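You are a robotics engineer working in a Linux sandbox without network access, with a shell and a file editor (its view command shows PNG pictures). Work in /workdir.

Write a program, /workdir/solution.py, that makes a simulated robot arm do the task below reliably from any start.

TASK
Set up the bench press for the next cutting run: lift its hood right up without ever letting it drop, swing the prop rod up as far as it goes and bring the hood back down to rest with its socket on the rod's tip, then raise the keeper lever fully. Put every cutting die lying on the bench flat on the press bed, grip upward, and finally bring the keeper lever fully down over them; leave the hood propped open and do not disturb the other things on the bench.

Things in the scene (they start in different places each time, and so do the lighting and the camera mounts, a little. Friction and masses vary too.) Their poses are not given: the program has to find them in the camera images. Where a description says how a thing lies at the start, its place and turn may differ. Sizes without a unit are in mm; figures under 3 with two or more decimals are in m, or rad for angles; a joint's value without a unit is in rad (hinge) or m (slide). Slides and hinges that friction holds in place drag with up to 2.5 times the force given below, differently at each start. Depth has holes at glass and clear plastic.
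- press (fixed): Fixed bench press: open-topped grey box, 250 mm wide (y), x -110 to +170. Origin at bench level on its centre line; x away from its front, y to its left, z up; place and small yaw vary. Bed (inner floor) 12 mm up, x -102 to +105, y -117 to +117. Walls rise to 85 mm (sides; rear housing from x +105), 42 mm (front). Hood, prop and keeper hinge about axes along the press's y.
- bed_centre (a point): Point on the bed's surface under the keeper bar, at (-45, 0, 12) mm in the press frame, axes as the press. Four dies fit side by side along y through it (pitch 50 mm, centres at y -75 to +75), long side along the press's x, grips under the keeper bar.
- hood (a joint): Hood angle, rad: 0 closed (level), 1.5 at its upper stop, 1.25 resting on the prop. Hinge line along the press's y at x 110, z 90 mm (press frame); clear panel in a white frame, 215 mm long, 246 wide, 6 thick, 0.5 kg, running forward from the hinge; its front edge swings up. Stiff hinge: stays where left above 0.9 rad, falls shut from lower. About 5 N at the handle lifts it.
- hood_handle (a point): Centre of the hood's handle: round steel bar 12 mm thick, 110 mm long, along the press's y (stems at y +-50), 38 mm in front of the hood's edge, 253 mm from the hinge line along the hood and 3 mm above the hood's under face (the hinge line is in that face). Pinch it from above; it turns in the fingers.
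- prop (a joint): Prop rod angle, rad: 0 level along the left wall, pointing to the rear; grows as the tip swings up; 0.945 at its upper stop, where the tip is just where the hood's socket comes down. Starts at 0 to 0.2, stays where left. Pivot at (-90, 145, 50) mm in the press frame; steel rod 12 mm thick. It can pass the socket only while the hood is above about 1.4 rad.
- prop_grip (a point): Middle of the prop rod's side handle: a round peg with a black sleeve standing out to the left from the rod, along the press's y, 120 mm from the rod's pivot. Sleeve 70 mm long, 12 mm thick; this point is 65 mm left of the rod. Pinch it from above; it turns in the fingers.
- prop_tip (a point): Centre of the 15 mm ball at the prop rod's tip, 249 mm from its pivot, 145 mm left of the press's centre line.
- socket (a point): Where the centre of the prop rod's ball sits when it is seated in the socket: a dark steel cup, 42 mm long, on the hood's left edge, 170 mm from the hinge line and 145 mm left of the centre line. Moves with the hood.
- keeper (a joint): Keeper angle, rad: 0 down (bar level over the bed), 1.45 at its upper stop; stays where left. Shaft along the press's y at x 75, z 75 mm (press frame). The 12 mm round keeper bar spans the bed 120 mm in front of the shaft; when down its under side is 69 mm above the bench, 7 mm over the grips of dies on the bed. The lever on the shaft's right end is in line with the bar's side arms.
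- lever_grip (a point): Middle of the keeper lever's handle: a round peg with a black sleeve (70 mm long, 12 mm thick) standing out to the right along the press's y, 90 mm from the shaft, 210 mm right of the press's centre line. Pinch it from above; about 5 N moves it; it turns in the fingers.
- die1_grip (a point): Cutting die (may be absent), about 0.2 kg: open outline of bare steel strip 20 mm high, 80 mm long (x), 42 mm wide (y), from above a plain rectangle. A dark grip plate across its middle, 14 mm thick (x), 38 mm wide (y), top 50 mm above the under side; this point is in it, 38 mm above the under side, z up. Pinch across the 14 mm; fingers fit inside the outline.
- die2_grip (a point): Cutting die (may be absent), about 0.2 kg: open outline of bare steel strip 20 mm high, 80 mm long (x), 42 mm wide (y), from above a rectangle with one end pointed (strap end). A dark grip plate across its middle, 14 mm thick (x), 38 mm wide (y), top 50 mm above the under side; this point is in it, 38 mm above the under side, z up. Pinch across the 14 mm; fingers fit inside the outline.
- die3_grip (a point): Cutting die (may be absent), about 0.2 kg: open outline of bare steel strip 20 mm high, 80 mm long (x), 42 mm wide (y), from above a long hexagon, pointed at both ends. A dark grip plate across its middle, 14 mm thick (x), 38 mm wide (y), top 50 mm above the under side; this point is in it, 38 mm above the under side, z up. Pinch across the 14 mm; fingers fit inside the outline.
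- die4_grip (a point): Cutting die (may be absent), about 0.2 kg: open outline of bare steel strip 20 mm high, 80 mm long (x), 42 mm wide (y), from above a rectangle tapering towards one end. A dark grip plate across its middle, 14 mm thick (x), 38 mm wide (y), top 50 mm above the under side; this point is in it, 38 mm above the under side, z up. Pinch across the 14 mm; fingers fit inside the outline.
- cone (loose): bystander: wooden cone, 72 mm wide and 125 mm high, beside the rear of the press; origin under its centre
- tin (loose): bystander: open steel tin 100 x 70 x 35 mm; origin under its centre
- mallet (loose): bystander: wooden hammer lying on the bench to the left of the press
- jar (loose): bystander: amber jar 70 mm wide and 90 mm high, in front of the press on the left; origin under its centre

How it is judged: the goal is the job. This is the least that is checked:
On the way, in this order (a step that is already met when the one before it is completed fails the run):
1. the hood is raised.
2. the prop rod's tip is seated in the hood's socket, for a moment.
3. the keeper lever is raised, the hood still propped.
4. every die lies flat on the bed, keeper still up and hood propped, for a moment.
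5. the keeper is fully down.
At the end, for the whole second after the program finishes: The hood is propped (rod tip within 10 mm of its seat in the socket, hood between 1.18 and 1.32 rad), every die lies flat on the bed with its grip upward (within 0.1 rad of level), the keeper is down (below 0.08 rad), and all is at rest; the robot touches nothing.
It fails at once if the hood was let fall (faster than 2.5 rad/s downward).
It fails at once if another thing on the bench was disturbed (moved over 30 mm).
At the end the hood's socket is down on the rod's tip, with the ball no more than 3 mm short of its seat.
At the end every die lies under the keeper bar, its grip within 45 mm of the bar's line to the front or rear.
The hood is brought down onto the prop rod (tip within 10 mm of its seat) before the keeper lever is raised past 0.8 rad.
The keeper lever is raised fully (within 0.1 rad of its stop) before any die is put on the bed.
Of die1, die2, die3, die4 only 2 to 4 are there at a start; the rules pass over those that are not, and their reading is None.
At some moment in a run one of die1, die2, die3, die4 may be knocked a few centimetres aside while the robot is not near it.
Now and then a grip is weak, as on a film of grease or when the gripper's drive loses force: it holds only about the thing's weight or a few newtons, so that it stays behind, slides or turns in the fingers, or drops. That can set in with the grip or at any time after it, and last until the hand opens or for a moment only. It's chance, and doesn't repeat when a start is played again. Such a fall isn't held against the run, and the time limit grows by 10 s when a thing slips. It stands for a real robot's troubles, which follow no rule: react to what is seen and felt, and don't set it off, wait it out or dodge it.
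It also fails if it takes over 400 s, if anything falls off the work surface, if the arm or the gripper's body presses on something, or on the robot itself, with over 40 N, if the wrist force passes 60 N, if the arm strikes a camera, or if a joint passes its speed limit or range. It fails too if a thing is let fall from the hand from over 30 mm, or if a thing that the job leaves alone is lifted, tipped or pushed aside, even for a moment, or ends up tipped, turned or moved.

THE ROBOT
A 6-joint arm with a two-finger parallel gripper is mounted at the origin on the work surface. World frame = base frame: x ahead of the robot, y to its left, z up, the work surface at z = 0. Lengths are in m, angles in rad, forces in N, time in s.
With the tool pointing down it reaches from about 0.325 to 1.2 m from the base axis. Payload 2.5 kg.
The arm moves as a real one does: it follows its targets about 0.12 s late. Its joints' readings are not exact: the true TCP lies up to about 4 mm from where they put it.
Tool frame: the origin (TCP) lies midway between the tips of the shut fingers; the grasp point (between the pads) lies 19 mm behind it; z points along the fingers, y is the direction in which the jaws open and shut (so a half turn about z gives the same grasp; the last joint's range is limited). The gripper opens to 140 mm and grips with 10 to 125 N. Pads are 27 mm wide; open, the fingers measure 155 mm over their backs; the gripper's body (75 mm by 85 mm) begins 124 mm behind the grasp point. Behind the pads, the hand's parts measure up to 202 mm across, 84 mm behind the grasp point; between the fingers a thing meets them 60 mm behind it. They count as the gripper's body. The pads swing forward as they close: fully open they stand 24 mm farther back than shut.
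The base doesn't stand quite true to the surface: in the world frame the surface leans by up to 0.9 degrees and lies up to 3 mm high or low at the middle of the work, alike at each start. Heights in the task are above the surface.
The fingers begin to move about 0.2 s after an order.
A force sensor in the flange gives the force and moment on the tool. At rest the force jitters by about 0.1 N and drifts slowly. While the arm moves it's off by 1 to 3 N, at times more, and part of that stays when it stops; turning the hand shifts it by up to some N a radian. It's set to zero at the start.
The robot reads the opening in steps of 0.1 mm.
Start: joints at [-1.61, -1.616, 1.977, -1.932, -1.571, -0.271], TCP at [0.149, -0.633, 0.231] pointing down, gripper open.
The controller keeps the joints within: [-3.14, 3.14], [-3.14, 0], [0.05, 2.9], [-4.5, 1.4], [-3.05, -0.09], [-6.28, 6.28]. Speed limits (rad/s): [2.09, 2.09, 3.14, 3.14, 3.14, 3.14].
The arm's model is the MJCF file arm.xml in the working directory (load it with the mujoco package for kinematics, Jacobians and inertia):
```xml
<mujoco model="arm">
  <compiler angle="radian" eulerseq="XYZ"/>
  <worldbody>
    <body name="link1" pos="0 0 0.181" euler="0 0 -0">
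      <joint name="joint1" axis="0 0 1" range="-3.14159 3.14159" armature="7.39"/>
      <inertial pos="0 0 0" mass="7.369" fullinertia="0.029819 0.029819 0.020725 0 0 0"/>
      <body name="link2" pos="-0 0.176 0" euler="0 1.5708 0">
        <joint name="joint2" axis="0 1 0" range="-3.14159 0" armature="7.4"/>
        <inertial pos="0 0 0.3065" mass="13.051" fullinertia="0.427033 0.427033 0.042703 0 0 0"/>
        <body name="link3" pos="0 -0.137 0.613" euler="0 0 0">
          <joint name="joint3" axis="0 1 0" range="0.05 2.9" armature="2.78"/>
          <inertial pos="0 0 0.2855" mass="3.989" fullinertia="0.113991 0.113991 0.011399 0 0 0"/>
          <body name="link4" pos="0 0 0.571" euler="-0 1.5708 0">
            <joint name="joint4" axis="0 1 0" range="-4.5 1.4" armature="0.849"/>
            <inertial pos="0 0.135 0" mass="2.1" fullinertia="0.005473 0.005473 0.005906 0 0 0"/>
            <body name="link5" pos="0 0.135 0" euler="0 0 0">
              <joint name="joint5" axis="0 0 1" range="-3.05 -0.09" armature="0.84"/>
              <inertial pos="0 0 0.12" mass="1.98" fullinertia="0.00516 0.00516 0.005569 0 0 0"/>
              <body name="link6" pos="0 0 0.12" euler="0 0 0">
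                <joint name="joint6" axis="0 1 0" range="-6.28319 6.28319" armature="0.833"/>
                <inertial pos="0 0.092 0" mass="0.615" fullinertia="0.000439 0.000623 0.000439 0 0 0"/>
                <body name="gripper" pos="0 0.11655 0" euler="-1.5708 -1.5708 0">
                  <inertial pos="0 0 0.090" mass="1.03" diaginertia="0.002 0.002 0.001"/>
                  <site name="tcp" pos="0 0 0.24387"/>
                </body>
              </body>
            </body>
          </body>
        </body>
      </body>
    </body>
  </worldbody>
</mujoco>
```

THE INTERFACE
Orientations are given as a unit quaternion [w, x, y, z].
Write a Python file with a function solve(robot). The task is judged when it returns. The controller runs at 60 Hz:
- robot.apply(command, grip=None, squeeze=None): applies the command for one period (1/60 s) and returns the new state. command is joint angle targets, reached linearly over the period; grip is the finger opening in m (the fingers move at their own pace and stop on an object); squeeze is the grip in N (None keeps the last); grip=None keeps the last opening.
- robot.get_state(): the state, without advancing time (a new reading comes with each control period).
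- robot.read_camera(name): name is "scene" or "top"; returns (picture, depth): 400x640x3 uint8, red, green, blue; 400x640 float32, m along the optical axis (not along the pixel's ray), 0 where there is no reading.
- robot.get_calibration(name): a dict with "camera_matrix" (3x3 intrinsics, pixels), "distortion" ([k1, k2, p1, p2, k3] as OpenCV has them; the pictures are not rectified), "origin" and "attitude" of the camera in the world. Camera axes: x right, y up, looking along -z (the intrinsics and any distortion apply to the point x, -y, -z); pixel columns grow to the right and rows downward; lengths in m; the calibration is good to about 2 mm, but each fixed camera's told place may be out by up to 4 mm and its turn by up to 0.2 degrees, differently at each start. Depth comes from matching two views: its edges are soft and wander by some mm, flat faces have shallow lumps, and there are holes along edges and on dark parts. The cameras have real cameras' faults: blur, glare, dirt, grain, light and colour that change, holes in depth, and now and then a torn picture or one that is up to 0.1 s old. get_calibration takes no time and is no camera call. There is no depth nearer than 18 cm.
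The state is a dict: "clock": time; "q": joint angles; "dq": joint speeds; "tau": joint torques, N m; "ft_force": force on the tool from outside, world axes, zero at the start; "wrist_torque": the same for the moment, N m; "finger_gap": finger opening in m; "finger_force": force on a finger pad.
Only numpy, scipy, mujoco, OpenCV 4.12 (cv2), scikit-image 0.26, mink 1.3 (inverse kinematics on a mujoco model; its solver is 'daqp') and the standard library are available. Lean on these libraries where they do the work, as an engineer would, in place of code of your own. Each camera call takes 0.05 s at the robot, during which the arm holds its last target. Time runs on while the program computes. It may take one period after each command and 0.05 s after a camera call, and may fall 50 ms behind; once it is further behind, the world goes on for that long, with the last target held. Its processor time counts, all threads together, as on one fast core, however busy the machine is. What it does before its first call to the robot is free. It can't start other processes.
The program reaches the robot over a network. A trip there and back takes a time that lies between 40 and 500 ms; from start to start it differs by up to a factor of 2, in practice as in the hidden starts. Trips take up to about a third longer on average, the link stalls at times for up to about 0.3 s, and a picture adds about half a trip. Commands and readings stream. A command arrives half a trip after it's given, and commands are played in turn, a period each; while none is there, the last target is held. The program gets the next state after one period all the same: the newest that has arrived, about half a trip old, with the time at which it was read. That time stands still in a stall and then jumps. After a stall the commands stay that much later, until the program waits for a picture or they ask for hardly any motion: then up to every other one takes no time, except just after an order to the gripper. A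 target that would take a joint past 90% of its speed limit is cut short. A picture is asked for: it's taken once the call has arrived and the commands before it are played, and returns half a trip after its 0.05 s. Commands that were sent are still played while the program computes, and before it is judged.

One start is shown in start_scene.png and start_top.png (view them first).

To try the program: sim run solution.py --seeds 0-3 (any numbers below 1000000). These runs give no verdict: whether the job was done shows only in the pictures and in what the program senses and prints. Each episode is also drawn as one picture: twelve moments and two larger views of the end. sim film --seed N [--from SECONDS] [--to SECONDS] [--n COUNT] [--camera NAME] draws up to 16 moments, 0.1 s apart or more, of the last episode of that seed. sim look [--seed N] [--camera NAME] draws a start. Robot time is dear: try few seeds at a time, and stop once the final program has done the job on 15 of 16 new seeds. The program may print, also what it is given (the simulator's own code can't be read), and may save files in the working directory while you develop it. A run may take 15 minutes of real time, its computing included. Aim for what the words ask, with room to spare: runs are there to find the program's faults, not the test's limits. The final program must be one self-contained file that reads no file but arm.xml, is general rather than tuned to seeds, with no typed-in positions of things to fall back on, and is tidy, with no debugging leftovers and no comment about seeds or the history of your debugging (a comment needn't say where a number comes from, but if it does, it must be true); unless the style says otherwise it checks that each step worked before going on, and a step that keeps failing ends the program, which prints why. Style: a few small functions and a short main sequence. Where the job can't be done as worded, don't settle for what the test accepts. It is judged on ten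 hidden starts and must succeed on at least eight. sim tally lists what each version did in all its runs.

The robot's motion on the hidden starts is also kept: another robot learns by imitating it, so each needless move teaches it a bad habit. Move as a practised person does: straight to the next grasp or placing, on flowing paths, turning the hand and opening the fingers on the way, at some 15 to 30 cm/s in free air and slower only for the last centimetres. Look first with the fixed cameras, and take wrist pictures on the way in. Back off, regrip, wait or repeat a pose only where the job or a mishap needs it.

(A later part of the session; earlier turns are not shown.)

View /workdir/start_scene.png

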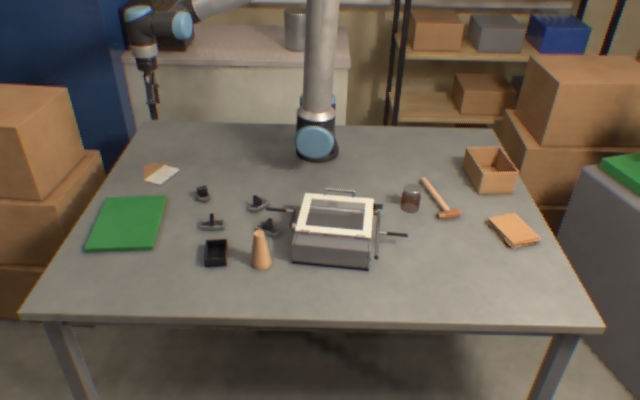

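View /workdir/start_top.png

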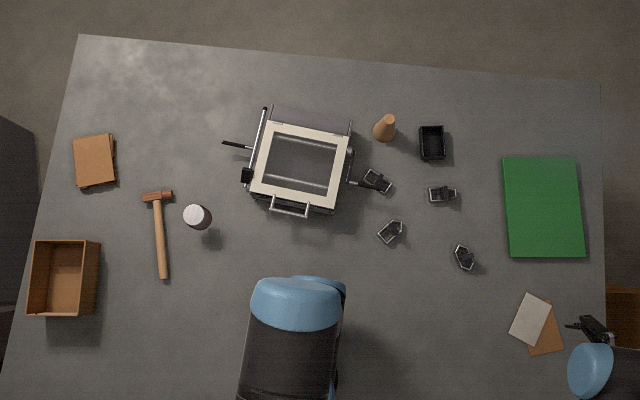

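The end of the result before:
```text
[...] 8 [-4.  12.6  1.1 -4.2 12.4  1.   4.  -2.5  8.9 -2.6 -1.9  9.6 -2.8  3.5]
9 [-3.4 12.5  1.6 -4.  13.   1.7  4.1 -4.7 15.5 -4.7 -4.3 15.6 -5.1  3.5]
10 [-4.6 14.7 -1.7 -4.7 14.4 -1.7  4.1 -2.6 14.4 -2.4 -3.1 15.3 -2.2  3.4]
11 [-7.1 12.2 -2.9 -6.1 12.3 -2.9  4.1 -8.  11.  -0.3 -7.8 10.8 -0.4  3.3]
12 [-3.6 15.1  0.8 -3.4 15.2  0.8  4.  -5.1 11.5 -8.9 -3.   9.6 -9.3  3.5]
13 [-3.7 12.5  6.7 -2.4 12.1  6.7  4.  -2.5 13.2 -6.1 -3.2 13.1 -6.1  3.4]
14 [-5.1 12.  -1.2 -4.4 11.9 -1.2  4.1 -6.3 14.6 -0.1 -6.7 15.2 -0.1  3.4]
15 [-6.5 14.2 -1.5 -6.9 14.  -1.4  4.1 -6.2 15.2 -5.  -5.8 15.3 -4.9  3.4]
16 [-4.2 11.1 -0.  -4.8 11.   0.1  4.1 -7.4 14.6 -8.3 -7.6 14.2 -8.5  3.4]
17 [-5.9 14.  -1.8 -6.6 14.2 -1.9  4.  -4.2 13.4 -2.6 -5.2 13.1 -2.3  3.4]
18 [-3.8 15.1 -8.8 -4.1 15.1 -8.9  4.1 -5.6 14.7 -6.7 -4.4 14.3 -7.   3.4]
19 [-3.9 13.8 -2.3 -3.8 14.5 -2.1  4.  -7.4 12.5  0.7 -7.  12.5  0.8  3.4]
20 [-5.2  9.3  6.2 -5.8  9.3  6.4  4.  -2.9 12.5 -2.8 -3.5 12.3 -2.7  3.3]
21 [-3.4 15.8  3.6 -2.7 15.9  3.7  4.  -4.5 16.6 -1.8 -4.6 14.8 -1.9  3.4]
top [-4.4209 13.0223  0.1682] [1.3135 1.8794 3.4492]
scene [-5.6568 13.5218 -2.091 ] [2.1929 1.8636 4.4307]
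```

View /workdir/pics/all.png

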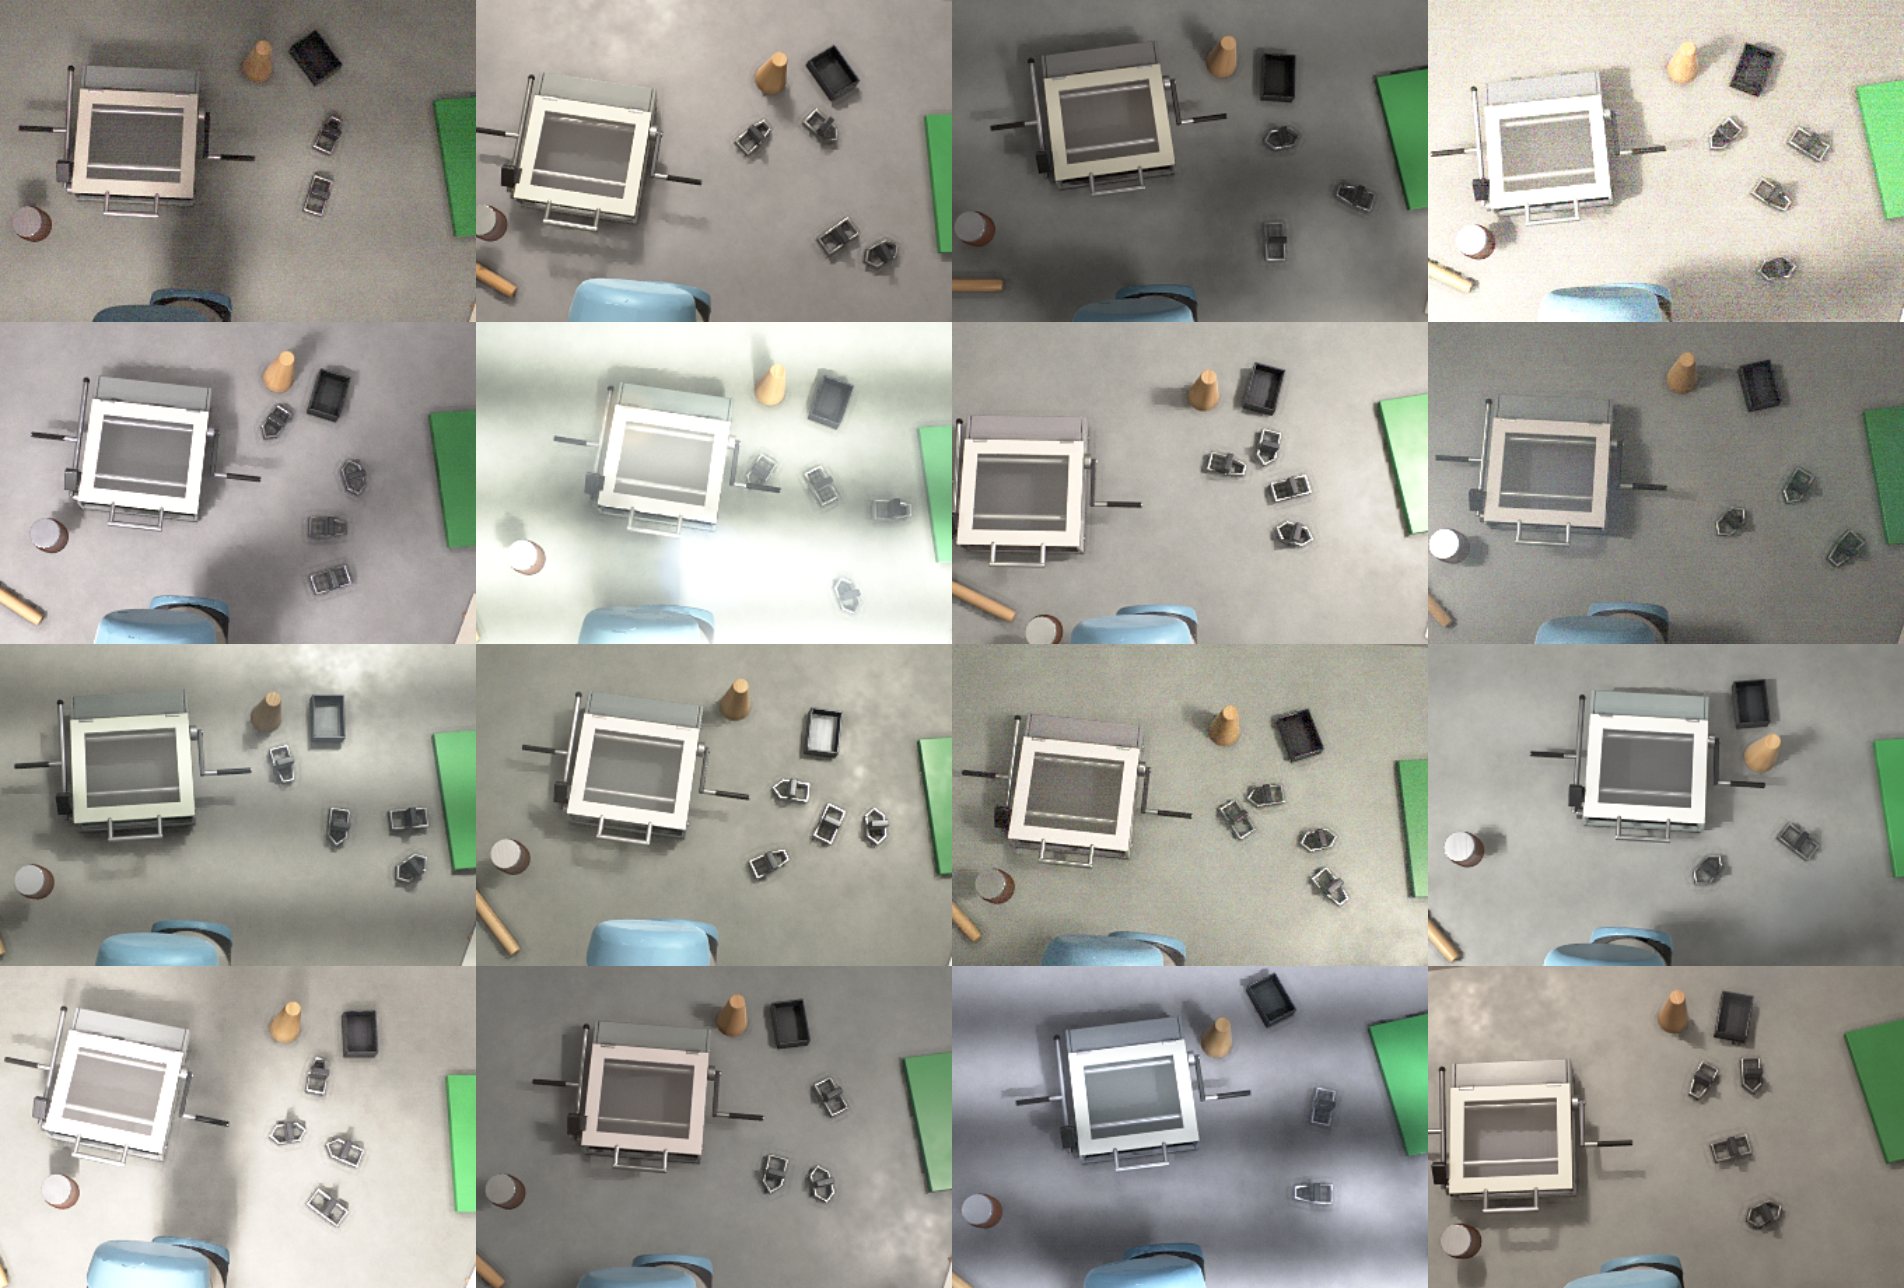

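```bash
cd /workdir; cat > per.py <<'E'
import cv2, numpy as np
from scipy import ndimage
from scipy.optimize import least_squares
from scipy.spatial.transform import Rotation
def rot(axis,a): return Rotation.from_euler(axis,a).as_matrix()
class Camera:
    def __init__(self, cal):
        self.K=cal['camera_matrix'];self.origin=np.array(cal['origin'])
        self.R=Rotation.from_quat(cal['attitude'],scalar_first=True).as_matrix()@np.diag([1.,-1,-1])
        v,u=np.mgrid[:400,:640]
        self.rays=np.dstack([u,v,np.ones_like(u)])@np.linalg.inv(self.K).T
        self.scale=1
    def cloud(self,depth):
        return (self.rays*np.where(depth>0,depth*self.scale,np.nan)[...,None])@self.R.T+self.origin
    def project(self,p):
        p=(p-self.origin)@self.R@self.K.T
        return p[...,:2]/p[...,2:]
    def sample(self,im,p):
        uv=self.project(p)
        return ndimage.map_coordinates(im,[uv[...,1],uv[...,0]],order=1)
    def rebase(self,R,t):
        self.R,self.origin=R.T@self.R,R.T@(self.origin-t)
MID=np.array([.65,0,0])
def plane(c,d):
    p=c.cloud(d)[::2,::2]-MID;p=p[(abs(p)<[.35,.55,.03]).all(-1)]
    A=np.c_[p[:,:2],np.ones(len(p))];k=np.ones(len(p),bool)
    for i in range(4):
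        w=np.linalg.lstsq(A[k],p[k,2],rcond=None)[0];r=p[:,2]-A@w;k=abs(r)<2.5*r[k].std()
    return np.array([w[1],-w[0],0]),w[2]
def coarse(P):
    p=P[(P[...,2]>.07)&(P[...,2]<.115)]
    g=(np.histogram2d(p[:,0],p[:,1],(240,240),[(0,1.2),(-.6,.6)])[0]>0).astype(np.uint8)
    g=ndimage.binary_fill_holes(cv2.morphologyEx(g,cv2.MORPH_CLOSE,np.ones((2,2))))
    return g
def coarse(c,d):
    x,y=np.mgrid[.3:1.1:.004,-.5:.5:.004]
    z=c.cloud(d)[...,2]
    m=c.sample((np.isnan(z)|(abs(z-.09)<.02)).astype(np.float32),np.dstack([x,y,0*x+.09]))>.5
    m=cv2.morphologyEx(m.astype(np.uint8),cv2.MORPH_OPEN,cv2.getStructuringElement(cv2.MORPH_ELLIPSE,(31,31)))>0
    l,n=ndimage.label(m);m=l==1+np.argmax(np.bincount(l[m])[1:])
    ce,sz,a=cv2.minAreaRect(np.c_[x[m],y[m]].astype(np.float32))
    a=np.radians((a+45)%90-45)
    return np.r_[np.array(ce)-.0325*np.array([np.cos(a),np.sin(a)]),a],sz
def fine(c,im,pose,W=.029,dbg=False):
    g=cv2.GaussianBlur(im.mean(2),(0,0),.6)
    P=[];N=[]
    for half,sg in(((.1075,.123),-1),((.1075-W,.123-W),1)):
        for n in((1,0),(-1,0),(0,1),(0,-1)):
            for s in np.linspace(-.8,.8,20):
                P.append([*((np.array(n)+s*np.array(n[::-1]))*half+(.0025,0)),.096]);N.append([sg*n[0],sg*n[1],0])
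    P=np.array(P);N=np.array(N)
    A=np.c_[N[:,:2],np.cross(P,N)[:,2]]
    for reach in(.016,.008,.005):
        R=rot('z',pose[2]);t=np.arange(-reach,reach,.0005)
        pr=c.sample(g,(P[:,None]+N[:,None]*t[:,None])@R.T+[*pose[:2],0])
        off=t[ndimage.gaussian_filter1d(pr,3,axis=1,order=1,mode='nearest').argmax(1)]
        s=least_squares(lambda x:A@x-off,np.zeros(3),lambda x:A.copy(),loss='soft_l1',f_scale=.001).x
        pose=pose+R@s
    return pose,(off-A@s).reshape(8,-1)
E
cat > t1.py <<'E'
from per import *
import pickle
np.set_printoptions(precision=1,suppress=True,linewidth=190)
tiles=[];E={'top':[],'scene':[]}
for s in range(22):
    D=pickle.load(open(f'data/s{s}.pkl','rb'))
    C={n:Camera(D[n]['cal']) for n in D};F={n:D[n]['fr'][0] for n in D}
    pl={n:plane(C[n],F[n][1]) for n in D};lean=np.mean([p[0] for p in pl.values()],0)
    for n,c in C.items():
        c.R=Rotation.from_rotvec(lean-pl[n][0]).as_matrix()@c.R
        c.rebase(Rotation.from_rotvec(lean).as_matrix(),MID);c.origin+=MID
        c.scale=c.origin[2]/(c.origin[2]-plane(c,F[n][1])[1])
    p0,sz=coarse(C['top'],F['top'][1]);o={}
    for n,c in C.items():
        o[n],r=fine(c,F[n][0],p0);E[n].append(np.median(r,1));o[n+'q']=(abs(r)<.002).mean()
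        c.rebase(rot('z',o[n][2]),np.r_[o[n][:2],0])
    print(s,np.array(sz)*1e3,o['top']*1e3,(p0-o['top'])*1e3,(o['scene']-o['top'])*1e3,o['topq'],o['sceneq'])
    c=C['top'];P=c.cloud(F['top'][1]);l,n=ndimage.label((P[...,2]>.03)&(P[...,2]<.062)&(P[...,1]<-.15)&(P[...,1]>-.65)&(abs(P[...,0]+.1)<.3))
    S=C['scene'].cloud(F['scene'][1]);S=S[(S[...,2]>.03)&(S[...,2]<.062)]
    for i in range(1,n+1):
        p=P[l==i]
        if not 35<len(p)<140:continue
        m=p.mean(0);w,V=np.linalg.eigh(np.cov(p[:,:2].T));a=np.arctan2(V[1,0],V[0,0])
        if w[1]**.5>.016:continue
        q=S[np.linalg.norm(S[:,:2]-m[:2],axis=1)<.03]
        print('      ',len(p),m*1e3,w**.5*1e3,round(np.degrees(a)%180),'scene',len(q),(q.mean(0)-m)*1e3)
        uv=c.project(m).round().astype(int);t=F['top'][0][uv[1]-20:uv[1]+20,uv[0]-20:uv[0]+20,::-1]
        t=cv2.normalize(cv2.resize(t,None,fx=5,fy=5,interpolation=cv2.INTER_CUBIC),None,0,255,cv2.NORM_MINMAX)
        for hx,hy,z,col in((.04,.021,.02,(0,255,0)),(.007,.019,.05,(0,0,255))):
            k=np.array([[hx,hy,z],[-hx,hy,z],[-hx,-hy,z],[hx,-hy,z]])@rot('z',a).T+[*m[:2],0]
            cv2.polylines(t,[((c.project(k)-uv+20.5)*5).astype(np.int32)],True,col,1)
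        tiles.append(t)
for n in E:print(n,np.mean(E[n],0)*1e3)
cv2.imwrite('pics/d.png',np.vstack([np.hstack(tiles[i*9:i*9+9]) for i in range(6)]))
E
python t1.py
```

View /workdir/pics/d.png

```text
0 [253.1 271.3] [ 577.2   31.5 -114.9] [-6.  -0.8 -4.6] [-5.6  1.2  0.9] 0.93125 0.84375
       74 [  76.6 -318.5   42.3] [ 6.  10.9] 127 scene 39 [ 3.4 -2.4 -4. ]
       84 [ -24.4 -197.8   45.3] [ 5.6 15. ] 29 scene 65 [-1.8  2.2 -2.9]
       68 [ -34.6 -395.5   42.9] [ 5.1 11. ] 94 scene 26 [-0.5  1.4 -3.4]
       63 [-139.4 -307.6   41.5] [ 3.8 10.6] 6 scene 48 [-2.8  0.2 -1.8]
1 [269.5 248.4] [596.7  49.3 108.8] [-1.9 -1.8 -9.1] [10.3 -6.3 -0.1] 0.95625 0.9
       71 [ -27.5 -368.    42.4] [ 4.8 12. ] 17 scene 68 [-0.2  4.9 -2.6]
       63 [-127.1 -458.9   43.7] [ 4.1 12.4] 12 scene 57 [-2.5 -3.8 -3.6]
       59 [-168.5 -212.4   41.2] [ 3.8 11.5] 45 scene 44 [-2.1 -0.8 -2.1]
       57 [-288.5 -299.7   41.2] [ 3.8 10.8] 5 scene 41 [-0.8 -2.  -3.7]
2 [249.7 274.4] [548.8 126.1 -99.8] [-1.5 -1.  25.9] [ 6.5 -1.4  3.6] 0.95 0.85
       75 [  92.4 -498.1   42. ] [ 6.1 10.8] 162 scene 52 [ 3.   0.1 -2.8]
       73 [  39.9 -322.5   41.2] [ 5.5 10.5] 159 scene 65 [-0.8  3.6 -2.5]
       58 [ -36.5 -426.3   44. ] [ 4.4 11. ] 8 scene 43 [-7.3  3.3 -7.6]
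       57 [ -46.6 -579.3   41.4] [ 4.  11.4] 25 scene 44 [-4.4  3.2 -2.7]
3 [269.6 251.7] [565.9  97.7  18.7] [-1.7 -2.7 19.7] [2.4 0.2 1.7] 0.91875 0.65
       71 [   6.8 -399.8   40.7] [ 5.5 11.1] 152 scene 65 [ 1.7 -1.7  0.1]
       62 [-157.7 -307.8   40.6] [ 4.5 10.1] 165 scene 57 [1.8 2.  0.8]
       58 [-169.7 -445.8   43.3] [ 3.7 11.7] 31 scene 37 [ 1.8 -5.4 -5.3]
4 [252.8 269.8] [ 538.6  189.  -104.2] [-4.2 -1.6 13.6] [ 0.9 -1.2 11.1] 0.96875 0.85625
       76 [   5.3 -355.6   43.7] [ 4.8 12.8] 6 scene 39 [-1.3 -6.1 -7.6]
       59 [   9.3 -493.    45.1] [ 4.6 11.1] 24 scene 61 [ 0.4 -1.7 -5.5]
       60 [-141.6 -570.1   42.3] [4.7 9.9] 132 scene 23 [ 0.1 -3.3 -3.8]
5 [247.1 271.1] [520.6 199.4 -49.9] [ -2.9   0.1 -33.3] [ 6.4 -1.1 -3.7] 0.925 0.91875
       75 [  78.6 -468.7   42.8] [ 5.2 11.9] 77 scene 42 [ 4.  -1.4 -0.5]
       61 [ -63.5 -482.5   42.9] [ 4.  11.3] 28 scene 55 [ 5.1 -4.5 -4.1]
6 [249.6 274.1] [556.8 111.5 -28.2] [-2.5 -0.3 -7.4] [ 9.  -4.7  5.5] 0.95 0.81875
       82 [ 187.2 -251.9   45.5] [ 4.6 13.8] 177 scene 14 [ 5.5  6.3 -0.2]
       65 [  58.8 -410.3   40.9] [ 5.1 10.6] 167 scene 58 [-0.8 -1.4 -0.2]
       73 [ -77.  -387.8   42.1] [ 4.8 11.3] 167 scene 54 [-0.3  3.1 -2.8]
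7 [255.9 272.9] [508.4 190.8 -62.9] [-4.6  1.3 -5.9] [11.2  2.5 -2. ] 0.9375 0.66875
       56 [ 158.9 -490.8   44.2] [ 3.8 12.6] 55 scene 59 [-4.3 -5.3 -5. ]
       83 [ 114.4 -343.7   41.4] [ 6.1 11.3] 136 scene 52 [ 0.3 -5.9 -0.5]
       76 [ -74.  -543.7   41.8] [ 5.1 10.6] 137 scene 17 [ 1.2 -7.  -5. ]
       59 [ -94.4 -637.6   41. ] [4.1 9. ] 125 scene 27 [ 0.5 -0.5 -2. ]
8 [272.  247.8] [606.9  56.   68.4] [-2.4 -1.3 -6. ] [8.8 5.1 4.3] 0.95 0.8
       54 [ -66.2 -368.8   41.4] [5.3 9.2] 96 scene 29 [-2.1 -1.   1.1]
       68 [-217.  -497.9   42.4] [ 4.6 11.9] 59 scene 39 [ 2.6  4.1 -3.9]
       62 [-284.8 -312.4   40.9] [ 3.9 10.9] 178 scene 40 [-2.5  5.8 -2.6]
9 [273.6 253. ] [551.4 155.4  64.3] [ -1.8   0.1 -29.8] [ 0.1 -2.2  0.3] 0.90625 0.80625
       62 [  10.7 -382.5   42.6] [ 5.1 10.5] 126 scene 48 [ 0.8  1.7 -1.9]
       62 [ -25.  -562.7   43.5] [ 4.6 10.7] 50 scene 52 [ 4.7 -5.4 -3.1]
       63 [-128.6 -467.5   42.7] [ 4.4 10.8] 56 scene 46 [ 1.9 -0.7 -3.4]
       88 [-283.7 -451.8   43.6] [ 5.2 10.8] 93 scene 27 [ 1.9 -1.6 -4.7]
10 [249.2 274.2] [553.4  92.2 -87.1] [ -3.6  -1.2 -12.5] [3.  5.1 2.4] 0.95625 0.925
       66 [ 123.1 -272.8   42.2] [ 5.3 10.2] 142 scene 60 [5.3 4.1 1.1]
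       57 [  23.6 -453.5   42.3] [ 4.  11.5] 20 scene 53 [-0.8  3.3 -3.4]
       72 [ -92.7 -404.6   44.4] [ 5.3 10. ] 95 scene 31 [ 3.7  1.9 -3.1]
       68 [-203.7 -418.9   42.8] [ 4.8 10.1] 111 scene 29 [ 2.9 -1.3 -5. ]
11 [248.8 275.8] [ 554.1   24.2 -110. ] [-3.5  3.  10.3] [ 7.2 -2.4  5.3] 0.8875 0.9
       71 [  33.1 -204.7   44.9] [ 5.3 11.1] 152 scene 59 [-2.1  1.3 -4.8]
       45 [  24.7 -341.2   42.1] [ 3.4 10.8] 34 scene 57 [-3.5 -2.  -3.9]
       76 [  -6.2 -498.3   41.6] [ 5.4 11.7] 89 scene 36 [-1.3  2.7 -3.4]
       50 [-203.7 -421.1   40.4] [ 3.1 11.1] 23 scene 48 [-0.6 -0.1 -2. ]
12 [252.5 272.7] [510.6 247.5 -79.8] [-3.5 -0.4 -3.3] [15.4  2.3  2.9] 0.98125 0.975
       74 [ 125.3 -515.4   41.9] [ 4.9 11.6] 167 scene 61 [-1.9  4.  -2.3]
       63 [  83.9 -426.6   42.4] [ 4.1 12.1] 74 scene 39 [ 4.  2. -2.]
       66 [  36.6 -560.3   44.6] [ 4.9 10.9] 104 scene 23 [-2.2 -1.7 -6.7]
       66 [ -61.2 -571.1   42.7] [ 4.4 10.7] 59 scene 41 [ 3.1  3.6 -2.7]
13 [251.  274.8] [535.4 155.7 -57.1] [-1.9 -0.  17.1] [ 0.6 -1.3 -2.2] 0.9625 0.90625
       74 [  12.3 -527.4   41.4] [ 5.  11.6] 147 scene 44 [ 4.9  0.6 -4.9]
       68 [ -70.7 -390.3   43.7] [4.9 9.9] 139 scene 34 [ 2.1  2.7 -5.4]
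       67 [-116.5 -631.2   41.7] [ 4.4 10.5] 140 scene 38 [ 3.6  1.3 -2.1]
14 [272.4 251. ] [572.2 125.2  88.6] [ -3.9  -0.6 -11.8] [10.4 -5.3  2. ] 0.99375 0.78125
       66 [   6.9 -327.7   42.6] [ 5.  11.1] 19 scene 35 [-3.6 -0.3 -1.1]
       78 [-131.1 -582.8   40.8] [ 5.6 11.7] 102 scene 30 [ 0.7 -1.2 -3.2]
       78 [-141.9 -427.2   40.3] [ 5.4 10.6] 174 scene 53 [ 3.5 -0.1 -2.6]
       81 [-235.9 -572.3   42.1] [ 4.9 12.5] 127 scene 43 [4.2 0.8 1. ]
15 [253.3 276. ] [ 571.9   94.7 -108. ] [-2.3 -0.6 -5.8] [ 7.9 -1.  -2. ] 0.975 0.86875
       60 [  23.7 -339.8   40.9] [ 4.2 11. ] 81 scene 43 [ 2.1  0.9 -1.1]
       63 [ -38.2 -426.3   41.7] [ 4.6 10.2] 169 scene 45 [-1.  -4.1 -4.7]
       58 [ -26.6 -526.9   43.6] [ 4.6 10. ] 11 scene 59 [ 0.7  0.5 -4.9]
       61 [-138.6 -310.2   41.4] [4.7 9.4] 118 scene 29 [ 2.   1.7 -2.8]
16 [247.8 273.6] [539.1 158.4 -36.9] [ -2.    0.8 -18.6] [16.3  4.3 -0.2] 0.96875 0.9875
       61 [  57.9 -405.1   42.1] [ 4.2 12. ] 103 scene 31 [-1.4  3.8 -2.7]
       70 [  -2.3 -347.2   41.7] [ 4.4 12. ] 35 scene 53 [ 3.4  4.3 -2.8]
       71 [ -26.7 -523.3   42.7] [ 5.2 10. ] 107 scene 26 [ 0.1  4.5 -4. ]
       68 [-128.1 -554.    43.9] [ 4.3 11.4] 40 scene 56 [ 5.4 -0.6 -3.5]
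17 [248. 272.] [586.6 -27.8 -29.9] [-3.1 -0.2 29.9] [ 7.3 -6.7  5. ] 0.94375 0.85625
       70 [-119.2 -332.7   41.6] [ 4.3 12.3] 49 scene 47 [ 0.6  1.  -3.1]
18 [254.  272.9] [552.4 182.8 -98.9] [ -3.8  -0.4 -25.4] [15.8  3.4 -3.8] 0.93125 0.8875
       68 [ 144.7 -417.7   42. ] [ 5. 11.] 173 scene 71 [ 0.8 -0.  -3.8]
       73 [   1.6 -375.3   40.4] [ 4.5 12.2] 101 scene 30 [ 1.9  3.6 -1.6]
       61 [ -11.5 -500.5   43.3] [ 4.7 10. ] 76 scene 42 [ 0.2  0.5 -4.2]
       68 [-136.1 -485.5   42. ] [ 4.3 11.5] 64 scene 30 [-5.2  1.1 -4.7]
19 [248.7 271.7] [ 585.2   40.2 -100.9] [-4.5 -1.2 -5.9] [ 2.4 -1.7  3.1] 0.9625 0.925
       61 [ 192.3 -168.5   46. ] [ 3.7 11.3] 178 scene 12 [ 3.7 13.5  0.6]
       77 [  57.  -397.5   42.6] [ 4.9 11.9] 36 scene 60 [-0.3 -1.8 -2.6]
       69 [-122.4 -284.3   40.6] [ 4.7 10.4] 171 scene 48 [-2.8  4.4 -0.7]
       56 [-136.1 -383.1   41. ] [ 3.8 10.8] 16 scene 31 [-0.4 -0.9 -5.1]
20 [276. 244.] [573.6   6.9   7. ] [-4.1 -0.9 -7. ] [ 1.1 -2.1 -2.2] 0.9375 0.91875
       72 [ -55.  -407.    41.2] [ 4.9 12.2] 162 scene 47 [-2.6 -1.8 -3.9]
       67 [-240.  -353.6   41.5] [ 4.9 10.2] 80 scene 30 [ 2.5 -1.7 -3.3]
21 [251.1 272.6] [ 541.   218.3 -100.5] [ -5.2   0.6 -35. ] [-1.3 -3.3  1.2] 0.94375 0.89375
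       63 [ 134.6 -514.2   41.2] [ 4.6 10. ] 175 scene 53 [ 0.6  3.  -2.4]
       76 [ 127.2 -406.4   40.8] [ 5.2 11.8] 157 scene 54 [-2.2  2.7 -1.6]
       77 [ -24.3 -458.9   41.8] [ 5.4 10.6] 95 scene 25 [-4.3 -0.3 -3.6]
       72 [-162.3 -514.    43.4] [ 4.5 11.5] 110 scene 25 [-3.7 -1.5 -5.3]
top [-1.4 -1.3 -0.  -0.  -0.  -0.1  0.6  0.5]
scene [-1.9 -1.5 -0.4 -0.3 -1.1 -0.8 -0.3 -0.2]
```

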